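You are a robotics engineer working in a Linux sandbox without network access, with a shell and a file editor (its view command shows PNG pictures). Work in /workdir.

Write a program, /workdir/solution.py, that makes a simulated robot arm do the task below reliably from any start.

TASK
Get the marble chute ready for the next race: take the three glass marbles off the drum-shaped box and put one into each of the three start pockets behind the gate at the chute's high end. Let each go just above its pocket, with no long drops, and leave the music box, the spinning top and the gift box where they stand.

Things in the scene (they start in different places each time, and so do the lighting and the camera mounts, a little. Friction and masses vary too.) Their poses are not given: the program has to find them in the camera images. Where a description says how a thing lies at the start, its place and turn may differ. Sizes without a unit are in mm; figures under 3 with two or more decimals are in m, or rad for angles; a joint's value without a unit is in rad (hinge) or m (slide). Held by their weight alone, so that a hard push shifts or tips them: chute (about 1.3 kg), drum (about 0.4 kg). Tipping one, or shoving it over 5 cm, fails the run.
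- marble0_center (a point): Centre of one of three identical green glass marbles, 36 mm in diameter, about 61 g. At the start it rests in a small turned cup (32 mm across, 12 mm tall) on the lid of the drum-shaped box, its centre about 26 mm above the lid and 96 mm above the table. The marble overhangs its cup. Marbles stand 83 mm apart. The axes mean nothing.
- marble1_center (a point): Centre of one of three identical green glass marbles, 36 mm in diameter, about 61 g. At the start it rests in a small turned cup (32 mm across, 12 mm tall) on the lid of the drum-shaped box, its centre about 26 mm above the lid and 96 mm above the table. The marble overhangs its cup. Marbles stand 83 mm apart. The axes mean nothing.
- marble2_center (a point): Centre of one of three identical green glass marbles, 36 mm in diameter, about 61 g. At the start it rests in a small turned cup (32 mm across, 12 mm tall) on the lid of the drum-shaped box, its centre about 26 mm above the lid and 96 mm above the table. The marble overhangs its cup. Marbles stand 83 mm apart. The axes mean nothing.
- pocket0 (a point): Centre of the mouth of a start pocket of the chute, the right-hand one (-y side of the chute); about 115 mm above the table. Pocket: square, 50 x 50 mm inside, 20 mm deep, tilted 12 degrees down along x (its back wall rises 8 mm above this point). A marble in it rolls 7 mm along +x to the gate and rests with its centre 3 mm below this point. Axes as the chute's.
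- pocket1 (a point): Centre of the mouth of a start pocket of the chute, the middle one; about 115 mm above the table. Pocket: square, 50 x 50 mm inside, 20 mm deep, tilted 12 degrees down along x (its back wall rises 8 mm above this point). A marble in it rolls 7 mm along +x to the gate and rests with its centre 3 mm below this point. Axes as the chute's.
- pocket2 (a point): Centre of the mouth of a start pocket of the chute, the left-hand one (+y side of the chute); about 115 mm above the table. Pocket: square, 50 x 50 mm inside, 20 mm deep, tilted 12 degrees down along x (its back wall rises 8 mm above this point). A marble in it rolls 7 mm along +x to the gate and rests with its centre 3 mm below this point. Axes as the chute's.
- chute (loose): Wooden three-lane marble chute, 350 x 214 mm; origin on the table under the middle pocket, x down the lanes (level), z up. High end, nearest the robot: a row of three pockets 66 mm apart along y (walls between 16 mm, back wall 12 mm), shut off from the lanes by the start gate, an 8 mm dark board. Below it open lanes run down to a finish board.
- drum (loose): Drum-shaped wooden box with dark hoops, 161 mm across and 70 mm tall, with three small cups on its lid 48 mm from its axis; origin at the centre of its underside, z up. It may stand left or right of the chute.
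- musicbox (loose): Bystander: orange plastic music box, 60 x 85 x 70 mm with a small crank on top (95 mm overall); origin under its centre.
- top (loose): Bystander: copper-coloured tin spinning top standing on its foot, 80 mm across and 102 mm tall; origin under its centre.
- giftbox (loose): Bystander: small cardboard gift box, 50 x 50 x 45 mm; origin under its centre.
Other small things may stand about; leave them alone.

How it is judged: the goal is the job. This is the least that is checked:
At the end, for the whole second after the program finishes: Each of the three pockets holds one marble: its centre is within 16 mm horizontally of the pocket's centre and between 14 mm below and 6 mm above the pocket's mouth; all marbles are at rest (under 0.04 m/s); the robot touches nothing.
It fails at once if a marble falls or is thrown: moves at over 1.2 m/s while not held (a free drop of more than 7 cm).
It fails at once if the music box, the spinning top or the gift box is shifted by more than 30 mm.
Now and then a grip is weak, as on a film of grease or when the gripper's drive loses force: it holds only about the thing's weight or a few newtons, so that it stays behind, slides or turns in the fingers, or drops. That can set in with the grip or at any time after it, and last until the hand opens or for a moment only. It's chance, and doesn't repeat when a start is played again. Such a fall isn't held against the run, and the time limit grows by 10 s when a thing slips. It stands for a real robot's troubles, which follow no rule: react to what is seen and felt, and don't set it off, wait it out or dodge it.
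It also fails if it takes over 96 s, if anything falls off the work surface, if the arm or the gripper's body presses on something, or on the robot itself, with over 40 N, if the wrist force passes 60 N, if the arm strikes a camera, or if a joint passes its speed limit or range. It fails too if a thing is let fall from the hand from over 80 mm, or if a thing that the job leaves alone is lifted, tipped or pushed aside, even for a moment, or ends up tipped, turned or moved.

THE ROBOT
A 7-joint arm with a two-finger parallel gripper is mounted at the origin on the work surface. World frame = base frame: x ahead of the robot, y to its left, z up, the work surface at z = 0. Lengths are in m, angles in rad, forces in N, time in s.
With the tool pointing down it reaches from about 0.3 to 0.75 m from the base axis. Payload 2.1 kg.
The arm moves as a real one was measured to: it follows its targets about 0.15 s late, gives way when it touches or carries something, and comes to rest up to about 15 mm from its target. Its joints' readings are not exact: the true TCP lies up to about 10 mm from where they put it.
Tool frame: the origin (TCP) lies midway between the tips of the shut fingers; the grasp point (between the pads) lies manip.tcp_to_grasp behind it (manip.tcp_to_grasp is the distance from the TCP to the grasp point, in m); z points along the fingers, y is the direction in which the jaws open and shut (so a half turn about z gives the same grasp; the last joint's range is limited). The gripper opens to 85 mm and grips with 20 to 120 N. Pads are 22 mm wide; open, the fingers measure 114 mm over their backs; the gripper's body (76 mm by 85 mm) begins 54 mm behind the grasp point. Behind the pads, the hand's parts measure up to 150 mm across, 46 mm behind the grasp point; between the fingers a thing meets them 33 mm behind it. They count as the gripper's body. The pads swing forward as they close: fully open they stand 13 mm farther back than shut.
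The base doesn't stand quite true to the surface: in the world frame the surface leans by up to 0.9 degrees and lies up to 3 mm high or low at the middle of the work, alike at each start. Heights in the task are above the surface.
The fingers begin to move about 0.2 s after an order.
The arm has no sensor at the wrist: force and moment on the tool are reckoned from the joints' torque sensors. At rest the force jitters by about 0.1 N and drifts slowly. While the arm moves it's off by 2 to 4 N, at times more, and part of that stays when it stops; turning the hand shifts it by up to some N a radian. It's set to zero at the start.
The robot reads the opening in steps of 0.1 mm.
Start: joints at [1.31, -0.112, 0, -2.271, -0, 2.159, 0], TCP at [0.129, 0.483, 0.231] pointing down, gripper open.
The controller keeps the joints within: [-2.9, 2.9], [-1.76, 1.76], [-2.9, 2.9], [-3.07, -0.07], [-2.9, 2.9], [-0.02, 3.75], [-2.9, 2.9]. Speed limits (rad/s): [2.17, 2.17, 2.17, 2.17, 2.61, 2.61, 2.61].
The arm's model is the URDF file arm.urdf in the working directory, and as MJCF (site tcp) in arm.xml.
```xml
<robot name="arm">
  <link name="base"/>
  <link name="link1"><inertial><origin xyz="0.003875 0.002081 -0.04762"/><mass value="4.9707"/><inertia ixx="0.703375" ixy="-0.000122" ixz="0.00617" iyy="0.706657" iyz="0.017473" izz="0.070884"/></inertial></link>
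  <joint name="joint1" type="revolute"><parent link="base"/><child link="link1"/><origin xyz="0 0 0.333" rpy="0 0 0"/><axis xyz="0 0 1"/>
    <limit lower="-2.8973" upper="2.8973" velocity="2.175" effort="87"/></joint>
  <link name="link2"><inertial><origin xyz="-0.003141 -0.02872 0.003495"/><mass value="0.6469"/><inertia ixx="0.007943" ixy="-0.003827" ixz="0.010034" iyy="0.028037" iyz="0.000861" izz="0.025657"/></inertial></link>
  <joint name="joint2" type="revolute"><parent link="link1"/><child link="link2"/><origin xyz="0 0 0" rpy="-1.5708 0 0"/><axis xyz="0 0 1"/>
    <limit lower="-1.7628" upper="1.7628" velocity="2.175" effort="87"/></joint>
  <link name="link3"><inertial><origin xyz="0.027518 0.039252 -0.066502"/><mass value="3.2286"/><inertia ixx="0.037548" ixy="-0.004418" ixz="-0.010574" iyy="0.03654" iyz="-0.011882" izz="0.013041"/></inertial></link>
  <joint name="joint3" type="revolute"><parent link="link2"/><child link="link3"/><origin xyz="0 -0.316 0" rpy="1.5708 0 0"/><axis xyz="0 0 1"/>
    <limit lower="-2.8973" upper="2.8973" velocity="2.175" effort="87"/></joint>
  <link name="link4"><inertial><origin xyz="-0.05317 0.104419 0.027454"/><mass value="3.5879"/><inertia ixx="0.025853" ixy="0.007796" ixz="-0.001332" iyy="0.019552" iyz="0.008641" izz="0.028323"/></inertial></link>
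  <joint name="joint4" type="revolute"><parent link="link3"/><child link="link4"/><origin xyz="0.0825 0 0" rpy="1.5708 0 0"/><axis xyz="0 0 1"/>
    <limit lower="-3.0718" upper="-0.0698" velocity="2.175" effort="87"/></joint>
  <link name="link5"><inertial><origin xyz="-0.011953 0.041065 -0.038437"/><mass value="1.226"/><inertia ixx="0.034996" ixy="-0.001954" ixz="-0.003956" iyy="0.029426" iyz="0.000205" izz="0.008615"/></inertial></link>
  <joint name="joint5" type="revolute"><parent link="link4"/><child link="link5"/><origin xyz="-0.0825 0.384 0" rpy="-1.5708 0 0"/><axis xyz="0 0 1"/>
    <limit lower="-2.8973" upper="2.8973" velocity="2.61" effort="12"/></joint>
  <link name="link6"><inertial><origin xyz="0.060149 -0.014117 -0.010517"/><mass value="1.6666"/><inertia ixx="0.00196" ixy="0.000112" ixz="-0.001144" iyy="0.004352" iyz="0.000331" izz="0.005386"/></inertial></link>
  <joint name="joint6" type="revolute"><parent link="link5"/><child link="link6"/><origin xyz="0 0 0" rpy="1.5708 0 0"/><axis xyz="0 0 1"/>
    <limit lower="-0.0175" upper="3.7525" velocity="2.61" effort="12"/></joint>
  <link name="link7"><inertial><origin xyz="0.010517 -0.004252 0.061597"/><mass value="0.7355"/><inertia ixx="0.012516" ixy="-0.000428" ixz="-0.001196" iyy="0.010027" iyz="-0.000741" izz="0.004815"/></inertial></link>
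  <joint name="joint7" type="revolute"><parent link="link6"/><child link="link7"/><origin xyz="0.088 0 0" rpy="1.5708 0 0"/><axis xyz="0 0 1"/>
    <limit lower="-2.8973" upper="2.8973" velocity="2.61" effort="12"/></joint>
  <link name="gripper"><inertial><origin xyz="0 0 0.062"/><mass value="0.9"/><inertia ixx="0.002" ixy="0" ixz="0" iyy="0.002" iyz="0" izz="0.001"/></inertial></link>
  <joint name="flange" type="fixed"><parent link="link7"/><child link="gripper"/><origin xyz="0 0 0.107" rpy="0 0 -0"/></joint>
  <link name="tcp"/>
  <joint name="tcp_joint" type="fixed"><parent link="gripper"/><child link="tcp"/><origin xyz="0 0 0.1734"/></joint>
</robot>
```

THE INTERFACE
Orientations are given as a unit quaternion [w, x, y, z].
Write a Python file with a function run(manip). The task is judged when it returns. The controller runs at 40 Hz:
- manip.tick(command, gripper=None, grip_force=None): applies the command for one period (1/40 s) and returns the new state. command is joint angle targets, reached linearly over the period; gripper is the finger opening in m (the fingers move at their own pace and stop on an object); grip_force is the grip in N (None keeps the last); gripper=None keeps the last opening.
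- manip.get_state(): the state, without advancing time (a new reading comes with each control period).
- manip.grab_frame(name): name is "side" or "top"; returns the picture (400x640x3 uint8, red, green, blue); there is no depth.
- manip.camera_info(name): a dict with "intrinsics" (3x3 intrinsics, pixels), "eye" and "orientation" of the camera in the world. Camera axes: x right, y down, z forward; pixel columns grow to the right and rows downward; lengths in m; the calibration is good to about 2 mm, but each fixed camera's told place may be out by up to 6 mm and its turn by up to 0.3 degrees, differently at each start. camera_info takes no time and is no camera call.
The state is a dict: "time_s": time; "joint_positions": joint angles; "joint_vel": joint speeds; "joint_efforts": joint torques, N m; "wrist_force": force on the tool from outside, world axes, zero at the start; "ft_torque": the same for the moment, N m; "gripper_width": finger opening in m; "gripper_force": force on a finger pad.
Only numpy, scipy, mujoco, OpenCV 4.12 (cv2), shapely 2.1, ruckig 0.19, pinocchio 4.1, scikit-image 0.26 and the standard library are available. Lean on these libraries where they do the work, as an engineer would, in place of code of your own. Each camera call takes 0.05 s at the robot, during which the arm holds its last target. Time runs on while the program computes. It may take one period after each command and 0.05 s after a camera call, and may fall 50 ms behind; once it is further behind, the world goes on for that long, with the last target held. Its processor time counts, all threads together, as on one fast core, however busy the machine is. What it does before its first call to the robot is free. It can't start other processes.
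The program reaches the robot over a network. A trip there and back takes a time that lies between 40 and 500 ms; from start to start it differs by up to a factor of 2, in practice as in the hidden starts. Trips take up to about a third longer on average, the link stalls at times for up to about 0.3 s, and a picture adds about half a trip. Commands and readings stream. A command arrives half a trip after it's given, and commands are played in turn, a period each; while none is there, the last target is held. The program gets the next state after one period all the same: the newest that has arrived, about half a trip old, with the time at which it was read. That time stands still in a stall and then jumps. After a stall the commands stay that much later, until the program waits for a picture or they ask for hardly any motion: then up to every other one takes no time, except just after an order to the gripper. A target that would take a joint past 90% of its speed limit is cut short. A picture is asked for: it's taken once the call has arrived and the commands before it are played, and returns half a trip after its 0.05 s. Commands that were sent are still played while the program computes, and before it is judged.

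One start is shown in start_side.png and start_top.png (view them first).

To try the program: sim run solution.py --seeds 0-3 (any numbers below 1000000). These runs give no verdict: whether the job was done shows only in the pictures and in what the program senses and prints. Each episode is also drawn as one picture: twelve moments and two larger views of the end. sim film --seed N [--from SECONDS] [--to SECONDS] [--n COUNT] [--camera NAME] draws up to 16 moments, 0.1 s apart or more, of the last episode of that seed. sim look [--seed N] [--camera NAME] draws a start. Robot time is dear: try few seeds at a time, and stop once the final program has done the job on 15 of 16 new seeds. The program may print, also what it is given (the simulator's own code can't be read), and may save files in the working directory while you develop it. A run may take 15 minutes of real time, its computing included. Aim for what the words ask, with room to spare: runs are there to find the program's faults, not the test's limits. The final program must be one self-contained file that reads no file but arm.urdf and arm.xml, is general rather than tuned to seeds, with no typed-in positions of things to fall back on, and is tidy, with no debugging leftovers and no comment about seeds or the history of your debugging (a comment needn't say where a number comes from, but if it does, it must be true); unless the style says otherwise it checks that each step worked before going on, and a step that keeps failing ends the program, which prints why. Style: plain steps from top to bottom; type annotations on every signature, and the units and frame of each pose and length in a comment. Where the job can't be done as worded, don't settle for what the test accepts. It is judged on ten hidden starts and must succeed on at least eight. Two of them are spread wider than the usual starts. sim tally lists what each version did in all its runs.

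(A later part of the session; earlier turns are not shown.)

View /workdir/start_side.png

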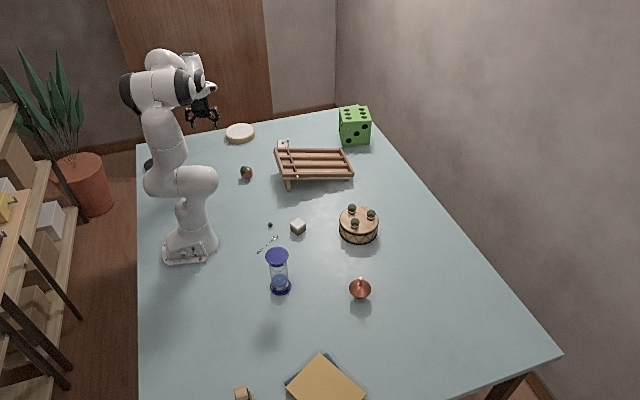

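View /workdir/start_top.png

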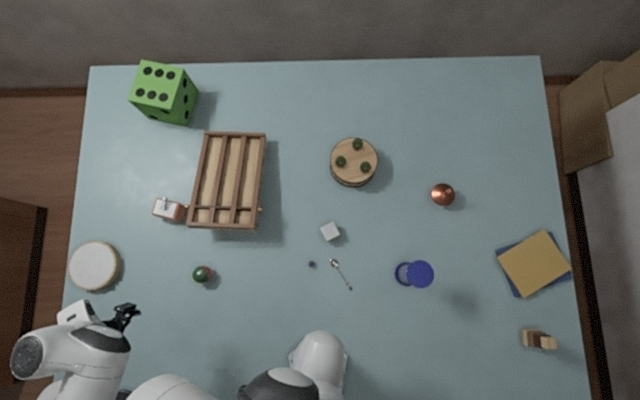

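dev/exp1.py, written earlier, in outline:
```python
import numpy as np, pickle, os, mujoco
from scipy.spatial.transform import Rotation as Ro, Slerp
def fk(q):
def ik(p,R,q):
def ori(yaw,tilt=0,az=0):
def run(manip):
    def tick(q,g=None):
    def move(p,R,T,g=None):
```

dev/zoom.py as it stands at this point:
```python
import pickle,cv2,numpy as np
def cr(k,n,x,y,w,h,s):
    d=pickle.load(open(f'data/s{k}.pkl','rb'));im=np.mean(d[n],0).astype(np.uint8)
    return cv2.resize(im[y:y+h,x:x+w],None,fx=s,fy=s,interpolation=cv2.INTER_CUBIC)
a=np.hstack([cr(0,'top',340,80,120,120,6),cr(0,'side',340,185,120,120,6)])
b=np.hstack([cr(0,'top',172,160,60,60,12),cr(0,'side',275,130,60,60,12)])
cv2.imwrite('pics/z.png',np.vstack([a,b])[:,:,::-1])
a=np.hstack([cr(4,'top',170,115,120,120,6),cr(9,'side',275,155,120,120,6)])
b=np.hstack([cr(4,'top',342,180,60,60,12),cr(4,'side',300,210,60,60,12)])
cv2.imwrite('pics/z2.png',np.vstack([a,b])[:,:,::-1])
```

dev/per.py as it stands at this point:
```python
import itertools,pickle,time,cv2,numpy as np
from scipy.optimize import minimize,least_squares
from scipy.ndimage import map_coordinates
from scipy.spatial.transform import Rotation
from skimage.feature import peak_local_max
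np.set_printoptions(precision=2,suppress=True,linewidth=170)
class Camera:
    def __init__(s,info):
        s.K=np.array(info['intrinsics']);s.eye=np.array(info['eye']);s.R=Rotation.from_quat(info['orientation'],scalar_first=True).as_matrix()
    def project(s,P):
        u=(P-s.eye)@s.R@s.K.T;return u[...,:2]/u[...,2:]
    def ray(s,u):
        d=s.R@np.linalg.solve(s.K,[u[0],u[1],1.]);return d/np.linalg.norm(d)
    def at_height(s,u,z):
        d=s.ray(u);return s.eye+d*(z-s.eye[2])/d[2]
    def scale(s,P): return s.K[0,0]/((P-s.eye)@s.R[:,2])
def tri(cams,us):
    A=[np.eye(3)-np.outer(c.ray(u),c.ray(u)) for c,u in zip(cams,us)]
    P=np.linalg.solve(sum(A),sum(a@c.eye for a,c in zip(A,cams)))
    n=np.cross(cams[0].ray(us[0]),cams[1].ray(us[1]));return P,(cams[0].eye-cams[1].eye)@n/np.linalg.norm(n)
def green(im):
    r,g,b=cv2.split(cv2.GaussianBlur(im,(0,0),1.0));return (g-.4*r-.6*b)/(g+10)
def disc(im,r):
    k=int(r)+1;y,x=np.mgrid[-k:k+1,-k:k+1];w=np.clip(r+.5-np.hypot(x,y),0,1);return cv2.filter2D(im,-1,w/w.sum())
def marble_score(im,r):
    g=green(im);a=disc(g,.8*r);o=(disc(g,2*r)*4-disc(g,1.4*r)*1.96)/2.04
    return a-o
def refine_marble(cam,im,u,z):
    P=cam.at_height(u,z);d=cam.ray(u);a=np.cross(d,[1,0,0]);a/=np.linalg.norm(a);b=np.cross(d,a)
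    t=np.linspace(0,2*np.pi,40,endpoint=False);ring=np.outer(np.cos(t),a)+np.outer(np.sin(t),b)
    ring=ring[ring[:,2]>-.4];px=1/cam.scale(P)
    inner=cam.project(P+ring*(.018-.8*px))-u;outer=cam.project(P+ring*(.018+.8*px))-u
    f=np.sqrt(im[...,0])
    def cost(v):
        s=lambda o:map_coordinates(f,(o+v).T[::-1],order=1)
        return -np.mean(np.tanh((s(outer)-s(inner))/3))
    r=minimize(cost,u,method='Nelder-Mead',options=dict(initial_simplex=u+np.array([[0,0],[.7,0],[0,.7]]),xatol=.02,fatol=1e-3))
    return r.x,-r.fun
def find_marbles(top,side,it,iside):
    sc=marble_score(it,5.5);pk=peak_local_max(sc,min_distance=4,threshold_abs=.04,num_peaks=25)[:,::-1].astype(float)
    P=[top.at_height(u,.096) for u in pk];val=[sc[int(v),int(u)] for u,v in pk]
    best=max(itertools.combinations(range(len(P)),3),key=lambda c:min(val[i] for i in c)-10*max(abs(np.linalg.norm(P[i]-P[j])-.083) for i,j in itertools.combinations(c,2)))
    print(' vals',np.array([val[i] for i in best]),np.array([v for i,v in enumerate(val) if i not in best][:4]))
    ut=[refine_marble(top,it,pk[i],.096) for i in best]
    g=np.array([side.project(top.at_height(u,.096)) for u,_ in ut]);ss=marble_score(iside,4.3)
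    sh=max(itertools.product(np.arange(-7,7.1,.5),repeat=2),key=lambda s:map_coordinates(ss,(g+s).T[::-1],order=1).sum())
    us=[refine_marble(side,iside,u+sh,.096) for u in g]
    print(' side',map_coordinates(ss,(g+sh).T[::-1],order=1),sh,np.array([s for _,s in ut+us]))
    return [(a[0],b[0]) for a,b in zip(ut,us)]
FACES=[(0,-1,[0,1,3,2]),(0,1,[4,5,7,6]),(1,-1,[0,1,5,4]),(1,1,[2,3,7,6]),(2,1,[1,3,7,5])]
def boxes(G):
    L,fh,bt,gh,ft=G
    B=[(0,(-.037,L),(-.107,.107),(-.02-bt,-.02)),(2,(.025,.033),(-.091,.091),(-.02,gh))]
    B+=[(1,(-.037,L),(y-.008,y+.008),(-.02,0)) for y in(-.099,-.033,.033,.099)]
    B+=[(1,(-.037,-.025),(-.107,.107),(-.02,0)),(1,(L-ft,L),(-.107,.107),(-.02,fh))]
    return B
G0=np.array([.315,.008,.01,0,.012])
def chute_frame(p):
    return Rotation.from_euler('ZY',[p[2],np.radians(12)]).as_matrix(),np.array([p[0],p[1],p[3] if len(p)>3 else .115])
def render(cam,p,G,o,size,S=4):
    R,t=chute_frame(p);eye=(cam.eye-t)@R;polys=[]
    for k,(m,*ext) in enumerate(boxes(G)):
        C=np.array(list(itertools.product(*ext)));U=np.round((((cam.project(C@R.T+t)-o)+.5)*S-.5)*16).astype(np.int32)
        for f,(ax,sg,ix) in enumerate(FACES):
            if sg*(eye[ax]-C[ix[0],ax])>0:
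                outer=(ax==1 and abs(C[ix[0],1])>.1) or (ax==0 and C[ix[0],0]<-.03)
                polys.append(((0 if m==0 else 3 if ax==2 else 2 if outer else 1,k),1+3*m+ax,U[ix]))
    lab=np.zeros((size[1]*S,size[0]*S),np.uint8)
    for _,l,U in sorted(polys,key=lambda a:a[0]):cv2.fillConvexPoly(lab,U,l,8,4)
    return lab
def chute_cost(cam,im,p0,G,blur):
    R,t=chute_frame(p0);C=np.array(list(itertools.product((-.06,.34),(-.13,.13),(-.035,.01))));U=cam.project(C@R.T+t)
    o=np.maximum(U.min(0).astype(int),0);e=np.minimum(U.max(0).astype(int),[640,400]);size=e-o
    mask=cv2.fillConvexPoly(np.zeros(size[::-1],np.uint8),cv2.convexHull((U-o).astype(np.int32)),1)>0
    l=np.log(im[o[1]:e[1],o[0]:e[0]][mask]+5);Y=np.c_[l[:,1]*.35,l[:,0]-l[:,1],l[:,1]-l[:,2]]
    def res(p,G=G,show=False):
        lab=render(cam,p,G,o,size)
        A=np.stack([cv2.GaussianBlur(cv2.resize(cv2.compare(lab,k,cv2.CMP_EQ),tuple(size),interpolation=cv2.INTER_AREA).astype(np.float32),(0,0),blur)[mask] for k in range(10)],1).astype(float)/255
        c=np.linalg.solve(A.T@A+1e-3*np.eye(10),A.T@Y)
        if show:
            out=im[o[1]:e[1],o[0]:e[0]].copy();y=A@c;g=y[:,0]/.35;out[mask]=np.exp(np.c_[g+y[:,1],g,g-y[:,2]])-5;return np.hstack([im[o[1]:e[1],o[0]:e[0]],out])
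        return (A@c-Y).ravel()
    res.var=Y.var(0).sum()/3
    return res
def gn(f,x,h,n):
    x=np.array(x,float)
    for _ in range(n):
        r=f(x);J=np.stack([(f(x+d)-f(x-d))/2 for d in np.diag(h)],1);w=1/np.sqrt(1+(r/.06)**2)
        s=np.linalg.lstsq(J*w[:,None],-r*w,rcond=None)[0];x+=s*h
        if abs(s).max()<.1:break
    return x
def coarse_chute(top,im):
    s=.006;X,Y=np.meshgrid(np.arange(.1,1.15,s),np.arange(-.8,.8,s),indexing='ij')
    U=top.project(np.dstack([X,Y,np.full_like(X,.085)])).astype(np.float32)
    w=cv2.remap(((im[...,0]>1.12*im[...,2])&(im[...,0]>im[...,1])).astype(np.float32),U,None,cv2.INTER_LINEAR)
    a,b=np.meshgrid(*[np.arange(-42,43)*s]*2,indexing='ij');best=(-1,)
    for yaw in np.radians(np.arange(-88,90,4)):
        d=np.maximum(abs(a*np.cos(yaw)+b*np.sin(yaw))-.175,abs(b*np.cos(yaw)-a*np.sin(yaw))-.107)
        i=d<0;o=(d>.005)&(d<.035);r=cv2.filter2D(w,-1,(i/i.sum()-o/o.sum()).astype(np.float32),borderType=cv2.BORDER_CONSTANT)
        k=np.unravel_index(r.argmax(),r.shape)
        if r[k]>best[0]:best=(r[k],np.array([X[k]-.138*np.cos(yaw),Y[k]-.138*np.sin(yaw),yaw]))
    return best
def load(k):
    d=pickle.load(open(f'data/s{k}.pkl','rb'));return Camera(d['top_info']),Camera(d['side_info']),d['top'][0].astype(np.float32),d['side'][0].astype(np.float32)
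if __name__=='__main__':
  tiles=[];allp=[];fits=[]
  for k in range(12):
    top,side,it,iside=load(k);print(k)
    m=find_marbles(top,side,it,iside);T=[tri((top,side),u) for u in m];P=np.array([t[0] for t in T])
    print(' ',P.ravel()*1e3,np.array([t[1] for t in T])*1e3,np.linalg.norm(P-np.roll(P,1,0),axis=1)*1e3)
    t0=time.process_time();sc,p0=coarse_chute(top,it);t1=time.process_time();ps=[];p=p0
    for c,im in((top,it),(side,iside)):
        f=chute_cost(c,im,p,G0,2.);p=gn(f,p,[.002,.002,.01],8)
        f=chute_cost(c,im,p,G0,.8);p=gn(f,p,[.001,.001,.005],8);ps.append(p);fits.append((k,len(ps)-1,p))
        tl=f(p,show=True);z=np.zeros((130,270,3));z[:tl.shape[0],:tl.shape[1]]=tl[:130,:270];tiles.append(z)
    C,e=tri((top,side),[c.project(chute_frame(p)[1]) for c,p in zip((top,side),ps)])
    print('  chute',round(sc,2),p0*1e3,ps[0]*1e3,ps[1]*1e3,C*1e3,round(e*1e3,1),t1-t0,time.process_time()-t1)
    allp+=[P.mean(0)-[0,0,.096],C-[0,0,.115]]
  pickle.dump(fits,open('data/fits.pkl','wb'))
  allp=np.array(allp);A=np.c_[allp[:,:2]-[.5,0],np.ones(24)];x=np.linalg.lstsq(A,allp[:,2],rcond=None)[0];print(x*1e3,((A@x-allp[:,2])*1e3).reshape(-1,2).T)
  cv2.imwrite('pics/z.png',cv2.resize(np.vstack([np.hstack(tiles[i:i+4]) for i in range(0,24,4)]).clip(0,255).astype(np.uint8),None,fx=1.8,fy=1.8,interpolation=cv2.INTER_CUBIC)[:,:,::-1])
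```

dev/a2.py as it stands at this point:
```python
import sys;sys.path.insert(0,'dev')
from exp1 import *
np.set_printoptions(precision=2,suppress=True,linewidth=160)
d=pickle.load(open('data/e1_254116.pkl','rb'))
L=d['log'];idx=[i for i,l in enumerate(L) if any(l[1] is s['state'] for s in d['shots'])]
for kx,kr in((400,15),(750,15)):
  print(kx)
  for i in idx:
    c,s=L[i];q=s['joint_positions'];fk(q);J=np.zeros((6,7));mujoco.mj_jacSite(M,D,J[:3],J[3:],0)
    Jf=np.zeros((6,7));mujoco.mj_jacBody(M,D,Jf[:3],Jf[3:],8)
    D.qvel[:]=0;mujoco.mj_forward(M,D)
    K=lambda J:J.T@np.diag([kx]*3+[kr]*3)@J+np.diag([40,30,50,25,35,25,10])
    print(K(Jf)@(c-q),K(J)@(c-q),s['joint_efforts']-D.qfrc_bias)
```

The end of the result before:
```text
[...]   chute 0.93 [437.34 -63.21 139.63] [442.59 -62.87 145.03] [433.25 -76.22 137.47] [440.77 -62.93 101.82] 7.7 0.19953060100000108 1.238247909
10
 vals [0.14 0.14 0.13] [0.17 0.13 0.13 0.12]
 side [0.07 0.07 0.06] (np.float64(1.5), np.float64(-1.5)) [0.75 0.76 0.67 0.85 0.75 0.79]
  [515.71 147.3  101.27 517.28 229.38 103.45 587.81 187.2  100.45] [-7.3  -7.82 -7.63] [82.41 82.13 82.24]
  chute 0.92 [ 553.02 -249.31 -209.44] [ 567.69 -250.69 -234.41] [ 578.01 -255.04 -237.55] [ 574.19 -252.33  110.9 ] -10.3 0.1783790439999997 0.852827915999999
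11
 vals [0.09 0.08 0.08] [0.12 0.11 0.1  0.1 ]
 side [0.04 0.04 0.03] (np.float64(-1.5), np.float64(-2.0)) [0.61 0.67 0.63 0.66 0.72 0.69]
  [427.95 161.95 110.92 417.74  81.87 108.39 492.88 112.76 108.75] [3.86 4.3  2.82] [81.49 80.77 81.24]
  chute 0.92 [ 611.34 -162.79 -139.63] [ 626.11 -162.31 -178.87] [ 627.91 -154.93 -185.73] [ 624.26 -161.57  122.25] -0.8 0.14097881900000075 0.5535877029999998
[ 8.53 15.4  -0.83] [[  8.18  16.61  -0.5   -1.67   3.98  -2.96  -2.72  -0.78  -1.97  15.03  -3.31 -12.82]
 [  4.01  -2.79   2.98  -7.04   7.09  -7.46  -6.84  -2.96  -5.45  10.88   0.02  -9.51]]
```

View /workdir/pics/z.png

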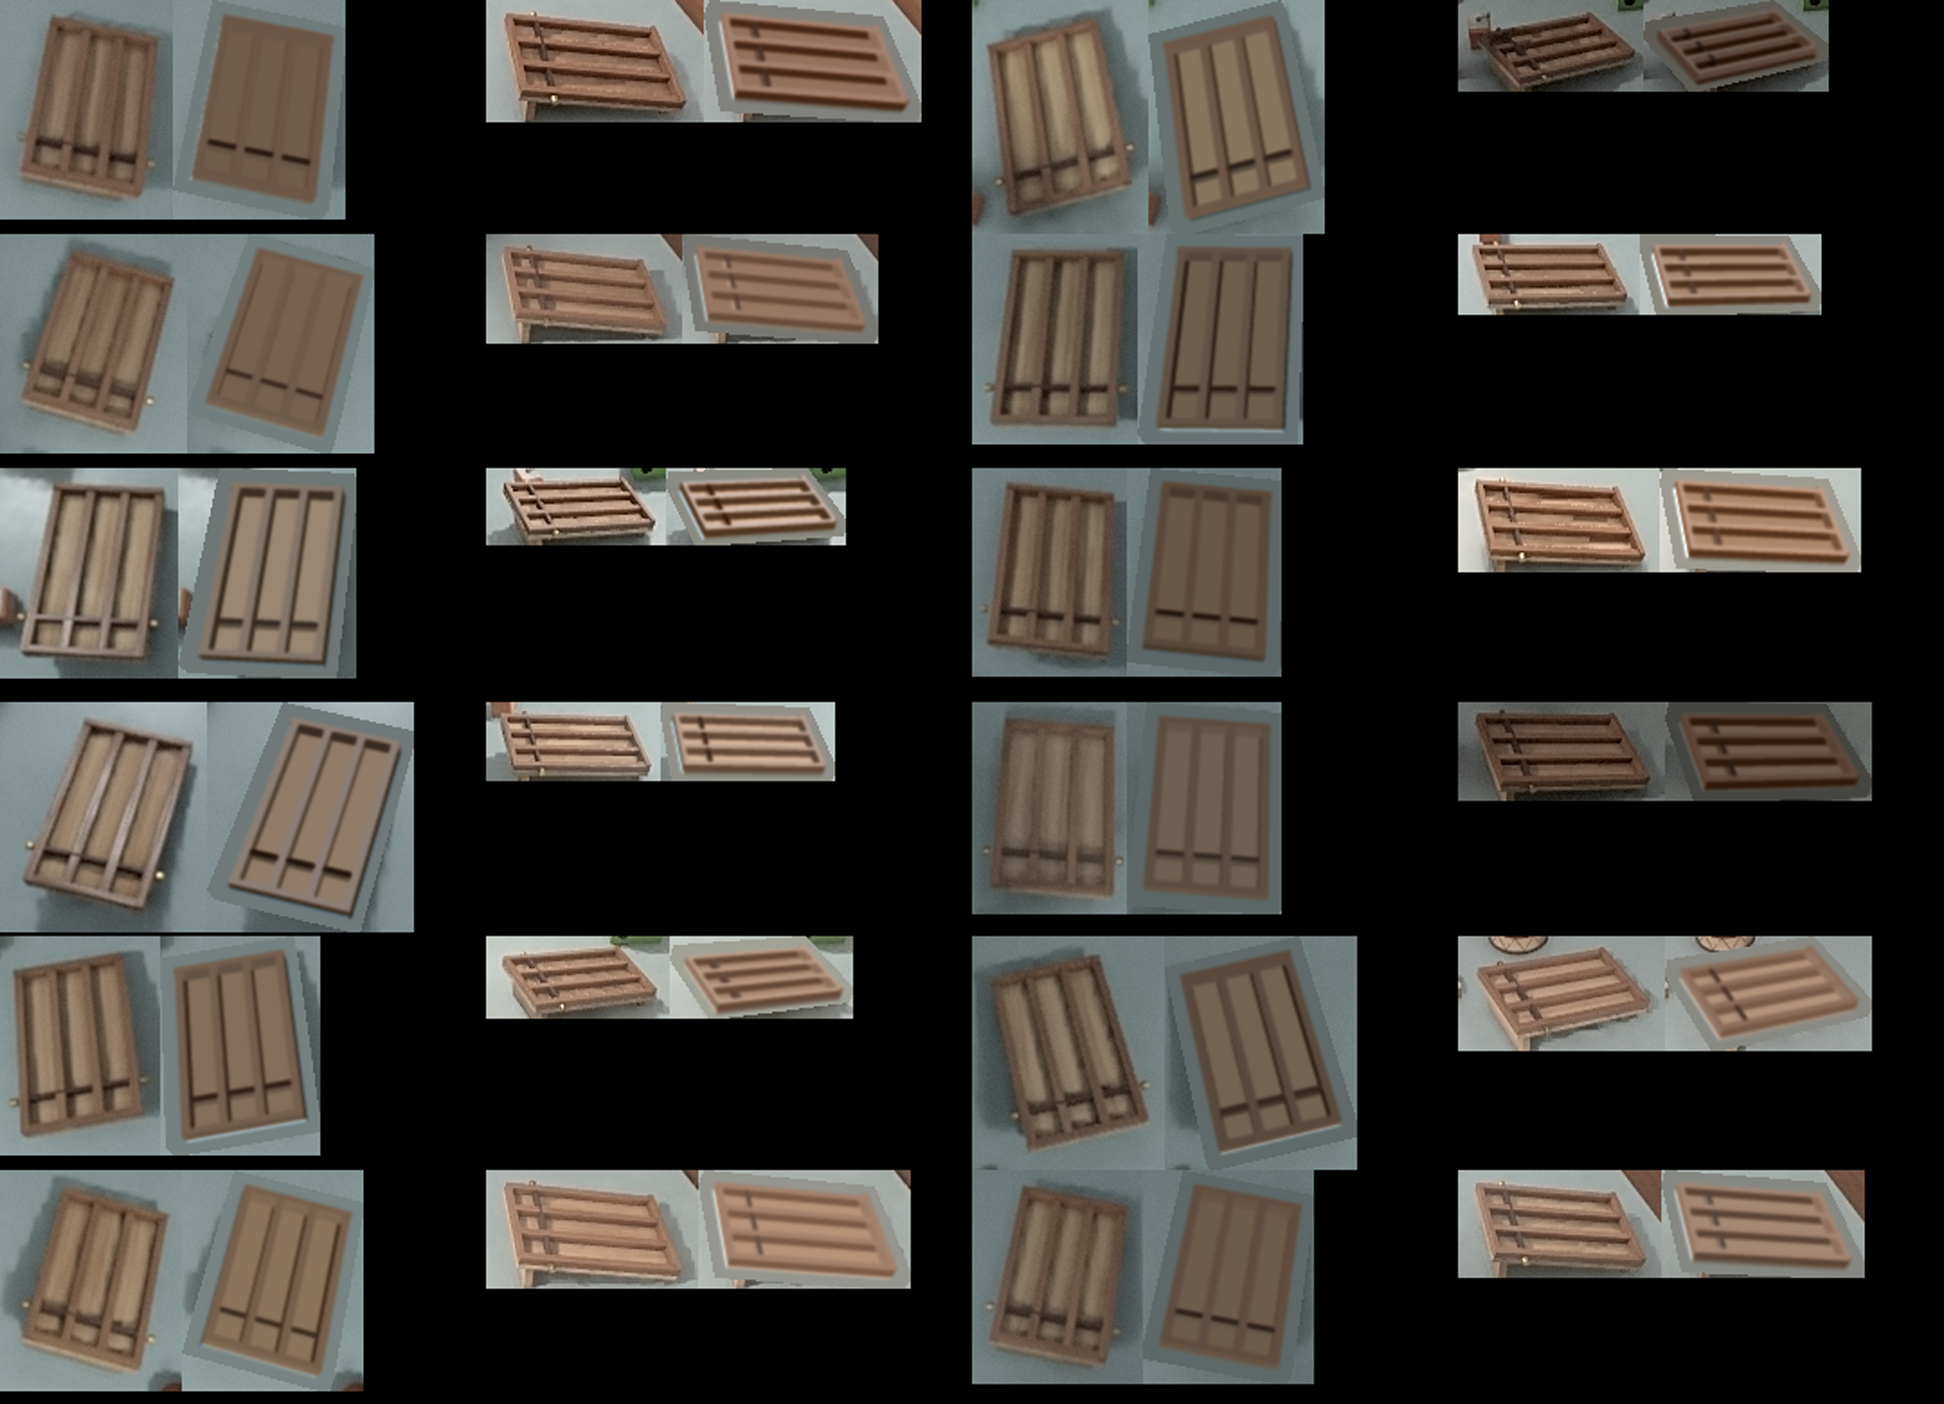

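```bash
cd /workdir; cat > dev/exp2.py <<'E'
import sys
src=open('/workdir/dev/exp1.py').read().split('def run')[0];exec(src)
def run(manip):
    log=[];shots=[]
    q=manip.get_state()['joint_positions'].copy()
    info={n:manip.camera_info(n) for n in('top','side')}
    bg={n:manip.grab_frame(n) for n in info}
    shots.append(dict(tag='start',state=manip.get_state(),**bg))
    def tick(q,g=None):
        s=manip.tick(q,g);log.append((q.copy(),s));return s
    def move(p,R,T,g=None):
        nonlocal q
        a,B=fk(q);sl=Slerp([0,1],Ro.from_matrix([B,R]));n=int(T*40)
        for i in range(1,n+1):
            t=i/n;s=t**3*(10-15*t+6*t*t);q=ik(a+(p-a)*s,sl(s).as_matrix(),q);tick(q,g)
    def shot(tag):
        for _ in range(24):s=tick(q)
        im={n:manip.grab_frame(n) for n in info};s=tick(q)
        shots.append(dict(tag=tag,state=s,**im))
    a,B=fk(q)
    move(a+[0,0,.10],B,1,0.0);shot('up')
    for p,yaw,tilt,ta,g in[([.35,.5,.28],.9,0,0,0),([.5,.35,.22],.6,.4,-1.57,0),([.5,.35,.22],1.4,.4,-1.57,0),([.55,.2,.2],.3,.55,-1.57,0),([.55,.2,.2],.3,.55,-1.57,.06),([.55,.2,.2],1.2,0,0,0),([.55,0,.2],0,.7,-1.57,0),([.65,0,.26],0,1.0,0,0),([.55,-.15,.2],0,.85,-1.57,0),([.55,-.25,.2],0,0,0,0),([.55,-.25,.2],.9,0,0,0),([.62,-.25,.28],-.3,1.,0,0),([.5,-.45,.25],-.5,.2,2.2,0),([.35,-.55,.3],-.9,0,0,0),([.35,-.55,.3],-.9,0,0,.085)]:
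        move(np.array(p),ori(yaw,tilt,ta),1.8,g);shot((p,yaw,tilt,ta,g))
    k=int(abs(info['top']['eye'][0])*1e6)
    pickle.dump(dict(log=log,shots=shots,bg=bg,info=info),open(f'data/e2_{k}.pkl','wb'));print(k)
E
sim run dev/exp2.py --seeds 1
cat > dev/v2.py <<'E'
import sys;sys.path.insert(0,'dev')
from exp1 import *
from per import *
d=pickle.load(open(sys.argv[1],'rb'))
rows=[]
for h in(0,9):
  for n in('top','side'):
    r=[]
    for s in (d['shots']+d['shots'])[h:h+9]:
        p,R=fk(s['state']['joint_positions']);u=Camera(d['info'][n]).project(p);x,y=(u-[22,28 if n=='side' else 22]).astype(int)
        im=cv2.resize(s[n][y:y+44,x:x+44],None,fx=5,fy=5,interpolation=cv2.INTER_CUBIC)
        cv2.circle(im,tuple(((u-[x,y]+.5)*5).astype(int)),2,(255,0,0),-1);r.append(im)
    rows.append(np.hstack(r))
cv2.imwrite('pics/z.png',np.vstack(rows)[:,:,::-1])
E
python dev/v2.py data/e2_*.pkl
```

View /workdir/pics/z.png

```text
seed 1: ran (53.03 s)
  peaks (forces smoothed over 0.04 s; joint_speed as a share of its limit): {'wrist_N': 2.26, 'joint_speed': 0.9}
  printed:
    236847
seed 1 drawn, picture: /workdir/pics/film_14_1.png
1 run
```

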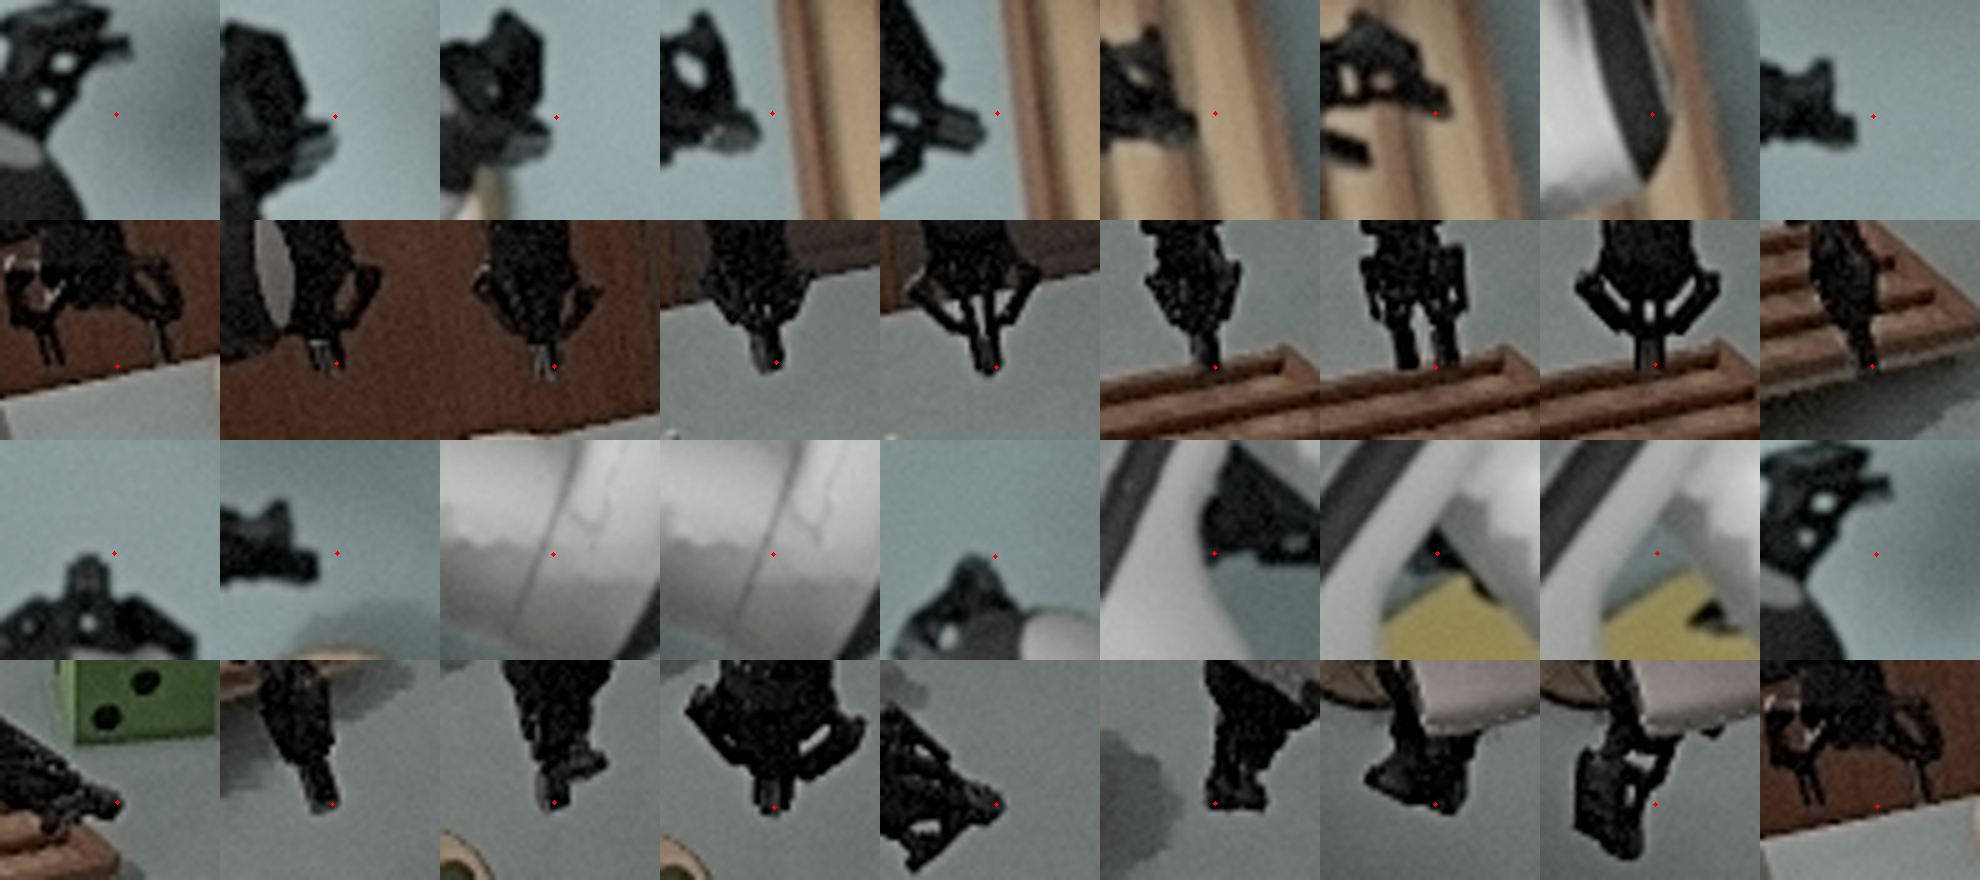

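```bash
cd /workdir; cat > dev/hand.py <<'E'
import sys;sys.path.insert(0,'dev')
from exp1 import fk
from per import *
H0=np.array([7.5,11,0, 12,-34,31,-47,13.5, 7,9, 6,19.5, -85,37, 55.5,-88])
def parts(H):
    py,px,pz, f1,f2,f3,f4,fw, cr,cw, sr,sw, bz,bw, cy,cz=H
    def link(a,b,r):
        t=np.arange(8)*np.pi/4;c=r*np.c_[np.cos(t),np.sin(t)];return np.r_[c+a,c+b]
    P=[(1,fw,[(0,-37.5),(f1,f2),(f3,f4),(28,-57),(2,-50)]),(1,cw,link([25.5,-51],[cy,cz],cr)),(1,sw,link([7.5,-44.5],[13.2,-101.7],sr)),(1,cw,link([30.6,-107.7],[cy,cz],cr)),(1,bw*.5,[(0,bz),(25,bz),(38,-110),(0,-110)]),(1,bw,[(0,-110),(30,-110),(30,-160),(0,-160)]),(2,px,[(0,pz),(py,pz),(py,-37.5),(0,-37.5)])]
    return [(l,np.array([(sx*w,sy*y,z) for y,z in p for sx in(-1,1)])/1e3) for l,w,p in P for sy in(-1,1)]
def sil(cam,p,R,H,o,n,S=8):
    lab=np.zeros((n*S,n*S),np.uint8)
    for l,V in sorted(parts(H),key=lambda a:-a[0]):
        U=np.round(((cam.project(V@R.T+p)-o+.5)*S-.5)*16).astype(np.int32);cv2.fillConvexPoly(lab,cv2.convexHull(U),l,8,4)
    return [cv2.GaussianBlur(cv2.resize(cv2.compare(lab,k,cv2.CMP_EQ),(n,n),interpolation=cv2.INTER_AREA).astype(np.float32)/255,(0,0),cam.blur) for k in(1,2)]
def handcost(cam,im,bg,p,R,H):
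    c=cam.project(p-R[:,2]*.025);r=.05*cam.scale(p);n=2*int(r)+7;o=np.round(c).astype(int)-n//2
    y,x=np.mgrid[:n,:n];mask=np.hypot(x-n//2,y-n//2)<=r
    al,ap=sil(cam,p,R,H,o,n)
    def res(s,show=False):
        sub=lambda a:cv2.getRectSubPix(a,(n,n),tuple(float(v) for v in o+n//2+s))
        I,B=sub(im),sub(bg)
        A=np.stack([(1-al-ap)[...,None]*B,np.repeat(al[...,None],3,2),np.repeat(ap[...,None],3,2)],-1)
        a=A[mask].reshape(-1,3);b=I[mask].ravel();c=np.linalg.lstsq(a,b,rcond=None)[0]
        if show:return np.hstack([I,np.where(mask[...,None],A@c,0)]),c
        return (a@c-b)/b.std()
    return res
def fit(cam,im,bg,p,R,H):
    f=handcost(cam,im,bg,p,R,H)
    s=min(itertools.product(range(-10,11),repeat=2),key=lambda s:np.sum(f(np.array(s))**2))
    r=minimize(lambda s:np.mean(f(s)**2),s,method='Nelder-Mead',options=dict(initial_simplex=np.array(s)+np.array([[0,0],[.5,0],[0,.5]]),xatol=.02,fatol=1e-4))
    return r.x,r.fun,f
def pre(im,n):
    im=im.astype(np.float32);return im if n=='top' else cv2.GaussianBlur(im,(0,0),.7)
if __name__=='__main__':
    views=[]
    for fn,ok in(('data/e2_236847.pkl',dict(top=[1,2,3,4,5,8,9,10,13],side=[1,2,3,4,5,7,8,9,10,11,12,13])),('data/e1_254116.pkl',dict(top=[5],side=[0,1,3,5,7,8,10,12]))):
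        d=pickle.load(open(fn,'rb'))
        for n in ok:
            cam=Camera(d['info'][n]);cam.blur=.9 if n=='top' else .7
            for i in ok[n]:
                s=d['shots'][i];views.append(dict(fn=fn,n=n,i=i,q=s['state']['joint_positions'],a=(cam,pre(s[n],n),pre(d['bg'][n],n),*fk(s['state']['joint_positions']))))
    H=H0.copy()
    for it in range(3):
        for v in views:v['s'],v['c'],v['f']=fit(*v['a'],H)
        print(np.mean([v['c'] for v in views]),H)
        if it==2:break
        good=[v for v in views if v['c']<.2]
        F=lambda H:np.concatenate([handcost(*v['a'],H)(v['s']) for v in good]+[(H-H0)*np.where(np.arange(len(H))==2,50,.3)])
        for _ in range(3):
            J=np.stack([(F(H+e)-F(H-e))/2 for e in np.eye(len(H))],1);H=H+np.linalg.lstsq(J,-F(H),rcond=None)[0]
    T=[]
    for v in views:
        t,c=v['f'](v['s'],True);print(v['n'],v['i'],v['a'][3],v['s'],round(v['c'],3),c);T.append(cv2.resize(t.clip(0,255).astype(np.uint8),(360,180),interpolation=cv2.INTER_CUBIC))
    cv2.imwrite('pics/z.png',np.vstack([np.hstack(T[i:i+5]) for i in range(0,30,5)])[:,:,::-1])
    pickle.dump([{k:v[k] for k in('fn','n','i','q','s','c')} for v in views],open('data/views.pkl','wb'))
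E
OMP_NUM_THREADS=1 OPENBLAS_NUM_THREADS=1 python dev/hand.py
```

View /workdir/pics/z.png

```text
0.14870341084897518 [  7.5  11.    0.   12.  -34.   31.  -47.   13.5   7.    9.    6.   19.5 -85.   37.   55.5 -88. ]
0.10260529977579912 [  9.51   8.14  -0.     7.26 -34.35  38.32 -53.64  11.95   5.33   7.6    4.36  14.57 -85.06  33.24  53.05 -79.29]
0.09855267899110913 [ 10.18   7.64  -0.01   8.67 -37.2   38.44 -52.78  11.02   5.59   7.29   4.26  13.92 -82.32  28.94  54.35 -80.64]
top 1 [0.13 0.48 0.33] [-8.69 20.49] 0.609 [  0.9   49.38 185.87]
top 2 [0.35 0.5  0.28] [-2.74  5.29] 0.107 [ 1.01 35.09 88.17]
top 3 [0.5  0.35 0.22] [-4.45  3.78] 0.074 [ 1.13 24.33 55.53]
top 4 [0.5  0.35 0.22] [-4.37  3.77] 0.085 [ 1.12 21.9  43.05]
top 5 [0.55 0.2  0.2 ] [-5.37  3.55] 0.046 [ 1.05 25.76 41.8 ]
top 8 [0.55 0.   0.2 ] [-5.7   3.41] 0.053 [ 1.03 27.92 29.66]
top 9 [0.65 0.02 0.26] [-5.43  2.29] 0.183 [ 1.01 41.39 48.14]
top 10 [ 0.55 -0.15  0.2 ] [-6.33  3.12] 0.084 [ 1.06 24.39 12.83]
top 13 [ 0.62 -0.25  0.27] [-5.52  1.7 ] 0.295 [ 1.02 60.81 50.01]
side 1 [0.13 0.48 0.33] [-10.63 -10.02] 0.466 [ 0.23 59.82 87.89]
side 2 [0.35 0.5  0.28] [10.49 11.  ] 0.081 [ 1.01 44.81 46.96]
side 3 [0.5  0.35 0.22] [-0.78  1.48] 0.024 [ 1.   17.04 28.6 ]
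side 4 [0.5  0.35 0.22] [-1.18  1.72] 0.08 [ 1.   22.12 21.88]
side 5 [0.55 0.2  0.2 ] [-0.8   1.52] 0.022 [ 1.01 15.44 27.16]
side 7 [0.55 0.2  0.2 ] [-0.63  1.47] 0.066 [ 1.02 12.95 25.84]
side 8 [0.55 0.   0.2 ] [-0.77  0.81] 0.052 [ 0.98 10.34 18.65]
side 9 [0.65 0.02 0.26] [-0.53  1.13] 0.044 [ 1.01 22.73 24.67]
side 10 [ 0.55 -0.15  0.2 ] [-1.12  0.75] 0.015 [ 1.    7.94 14.4 ]
side 11 [ 0.55 -0.25  0.2 ] [-0.22 -0.36] 0.06 [ 1.05 20.14 29.97]
side 12 [ 0.55 -0.25  0.2 ] [-0.24  0.5 ] 0.039 [ 1.06  7.51 27.41]
side 13 [ 0.62 -0.25  0.27] [-0.46  0.74] 0.048 [ 1.01 17.97 28.89]
top 5 [0.5  0.25 0.2 ] [-2.54  0.34] 0.082 [ 1.04 31.42 49.74]
side 0 [0.5  0.25 0.2 ] [-1.8  -0.31] 0.032 [ 0.98 29.85 37.81]
side 1 [0.5  0.25 0.19] [-1.56  0.34] 0.056 [ 1.01 48.42 19.12]
side 3 [0.5  0.25 0.19] [-1.38  0.73] 0.053 [ 0.98 42.11 65.86]
side 5 [0.5  0.25 0.2 ] [-1.85  0.57] 0.023 [ 1.   36.15 42.9 ]
side 7 [ 0.5  -0.25  0.2 ] [-1.37 -1.31] 0.066 [ 0.96 32.53  3.87]
side 8 [ 0.5  -0.25  0.19] [-1.8   0.37] 0.04 [ 1.   32.73 34.94]
side 10 [ 0.5  -0.25  0.19] [-1.65  0.19] 0.029 [ 1.   32.15 46.63]
side 12 [ 0.5  -0.25  0.2 ] [-1.81 -0.56] 0.043 [ 0.96 36.02 -7.26]
```

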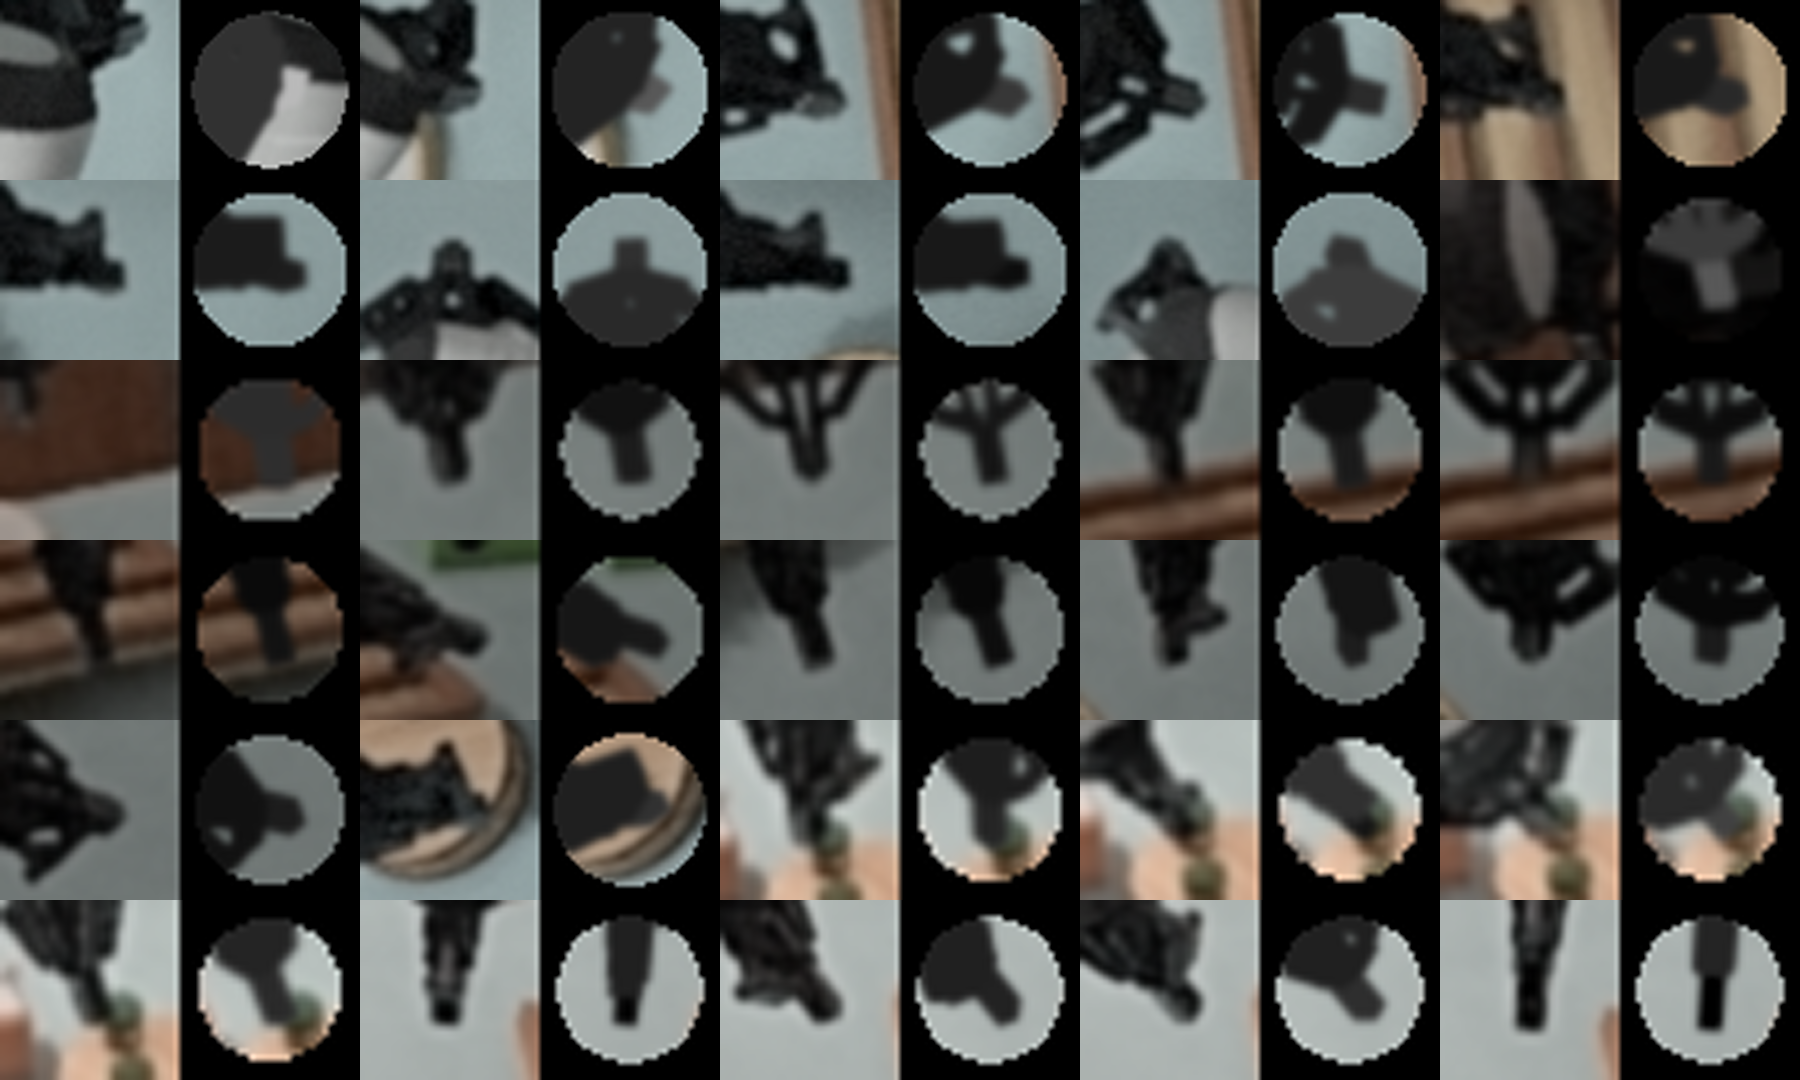

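```bash
cd /workdir; cat > dev/b1.py <<'E'
import sys;sys.path.insert(0,'dev')
from exp1 import fk
from per import *
import copy,io,contextlib
V=pickle.load(open('data/views.pkl','rb'))
for fn in('data/e2_236847.pkl','data/e1_254116.pkl'):
    d=pickle.load(open(fn,'rb'));cams={n:Camera(d['info'][n]) for n in('top','side')}
    vs=[v for v in V if v['fn']==fn and v['c']<.12 and abs(v['s']).max()<9]
    m=find_marbles(cams['top'],cams['side'],*[d['bg'][n].astype(np.float32) for n in cams])
    def mk(x):
        o={}
        for k,n in enumerate(cams):
            c=copy.copy(cams[n]);c.eye=c.eye+x[6*k:6*k+3]*.0035;c.R=Rotation.from_rotvec(x[6*k+3:6*k+6]*.0025).as_matrix()@c.R;o[n]=c
        return o
    def obs(x):
        C=mk(x);return np.array([C[v['n']].project(fk(v['q']+x[12:19]*.004)[0])-cams[v['n']].project(fk(v['q'])[0])-v['s'] for v in vs])
    def F(x):
        C=mk(x);return np.r_[obs(x).ravel()/.3,x,[tri(list(C.values()),u)[1]/.0015 for u in m]]
    x=least_squares(F,np.zeros(19)).x;print(x)
    for v,r in zip(vs,obs(x)):print(v['n'],v['i'],r,(fk(v['q']+x[12:19]*.004)[0]-fk(v['q'])[0])*1e3)
    print([(tri(list(mk(x).values()),u)[0]*1e3,round(tri(list(mk(x).values()),u)[1]*1e3,1)) for u in m])
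# straightness of the table's far edge
for k in(0,2,5,9):
    top,side,it,iside=load(k);w=cv2.GaussianBlur(it[...,2]-it[...,0],(0,0),1);pts=[]
    for x in range(200,505,5):
        c=w[30:120,x];i=np.argmax(np.diff(c));g=np.diff(c)[i-3:i+4].clip(0);pts.append((x,30+i+(g*np.arange(-3,4)).sum()/g.sum()))
    p=np.array(pts);print(np.polyfit((p[:,0]-350)/150,p[:,1],2))
    w=cv2.GaussianBlur(it[...,2]-it[...,0],(0,0),1);pts=[]
    for y in range(95,400,5):
        c=w[y,500:630];i=np.argmin(np.diff(c));g=(-np.diff(c))[max(i-3,0):i+4].clip(0)
        if len(g)==7 and not 200<y<320:pts.append((y,500+i+(g*np.arange(-3,4)).sum()/g.sum()))
    p=np.array(pts);print(' ',np.polyfit((p[:,0]-250)/150,p[:,1],2))
E
python dev/b1.py
```

```text
 vals [0.15 0.15 0.14] [0.15 0.11 0.11 0.11]
 side [0.14 0.14 0.13] (np.float64(3.0), np.float64(3.5)) [0.66 0.63 0.72 0.81 0.83 0.87]
[ 0.65 -2.11  1.35 -1.46  0.17 -0.67 -0.39 -0.05  0.31  0.55  0.16  0.39  1.52  0.76  1.32 -2.15  0.97 -0.01 -0.  ]
top 2 [-0.65 -0.64] [-8.19  1.75 -5.89]
top 3 [0.16 0.45] [-7.38  3.79 -5.66]
top 4 [0.09 0.47] [-7.38  3.78 -5.66]
top 5 [0.52 0.28] [-6.28  4.82 -5.52]
top 8 [ 0.12 -0.13] [-4.62  5.65 -5.45]
top 10 [-0.02 -0.32] [-2.98  6.53 -5.74]
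side 3 [-0.07  0.11] [-7.38  3.79 -5.66]
side 4 [ 0.33 -0.13] [-7.38  3.78 -5.66]
side 5 [-0.04 -0.16] [-6.28  4.82 -5.52]
side 7 [-0.3  -0.18] [-6.44  5.51 -5.58]
side 8 [0.05 0.27] [-4.62  5.65 -5.45]
side 9 [-0.29 -0.04] [-3.74  7.6  -6.56]
side 10 [0.54 0.04] [-2.98  6.53 -5.74]
side 11 [-0.1   0.51] [-0.64  8.58 -5.75]
side 12 [-0.08 -0.35] [-0.64  8.59 -5.74]
side 13 [ 0.06 -0.17] [-0.34  8.37 -6.85]
[(array([ 404.51, -189.79,   92.19]), np.float64(0.1)), (array([ 486.66, -199.57,   90.65]), np.float64(-1.0)), (array([ 455.01, -123.37,   91.52]), np.float64(-0.1))]
 vals [0.14 0.14 0.14] [0.18 0.12 0.12 0.11]
 side [0.08 0.08 0.07] (np.float64(-2.0), np.float64(0.5)) [0.68 0.61 0.62 0.76 0.89 0.9 ]
[-0.43 -0.85 -0.45 -0.74  0.68  0.24  0.3  -0.66  0.06  0.17 -0.57 -0.53  0.42 -0.11  0.64 -0.53  2.49 -0.57 -0.  ]
top 5 [ 0.09 -0.24] [-3.7   2.06 -1.54]
side 0 [-0.19  0.41] [-3.23  3.07 -0.88]
side 1 [0.03 0.06] [-1.87  0.74 -1.34]
side 3 [-0.16 -0.32] [-1.87  0.74 -1.34]
side 5 [-0.17 -0.21] [-3.7   2.06 -1.54]
side 7 [-0.17  0.66] [ 0.52  4.43 -0.88]
side 8 [ 0.22 -0.4 ] [-0.53  1.95 -1.34]
side 10 [ 0.07 -0.22] [-0.54  1.94 -1.34]
side 12 [-0.    0.15] [-0.58  4.19 -1.54]
[(array([529.79, 310.93,  95.08]), np.float64(0.7)), (array([607.94, 337.72,  98.43]), np.float64(0.5)), (array([545.69, 392.96,  99.14]), np.float64(1.3))]
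[ 0.12 -2.81 63.28]
  [  0.15  26.45 565.23]
[-0.03 11.85 72.25]
  [ 11.7    8.05 551.18]
[ -0.02 -12.23  63.89]
  [ 17.44  32.4  549.96]
[  0.22 -11.5   61.37]
  [  0.18  35.29 563.99]
```

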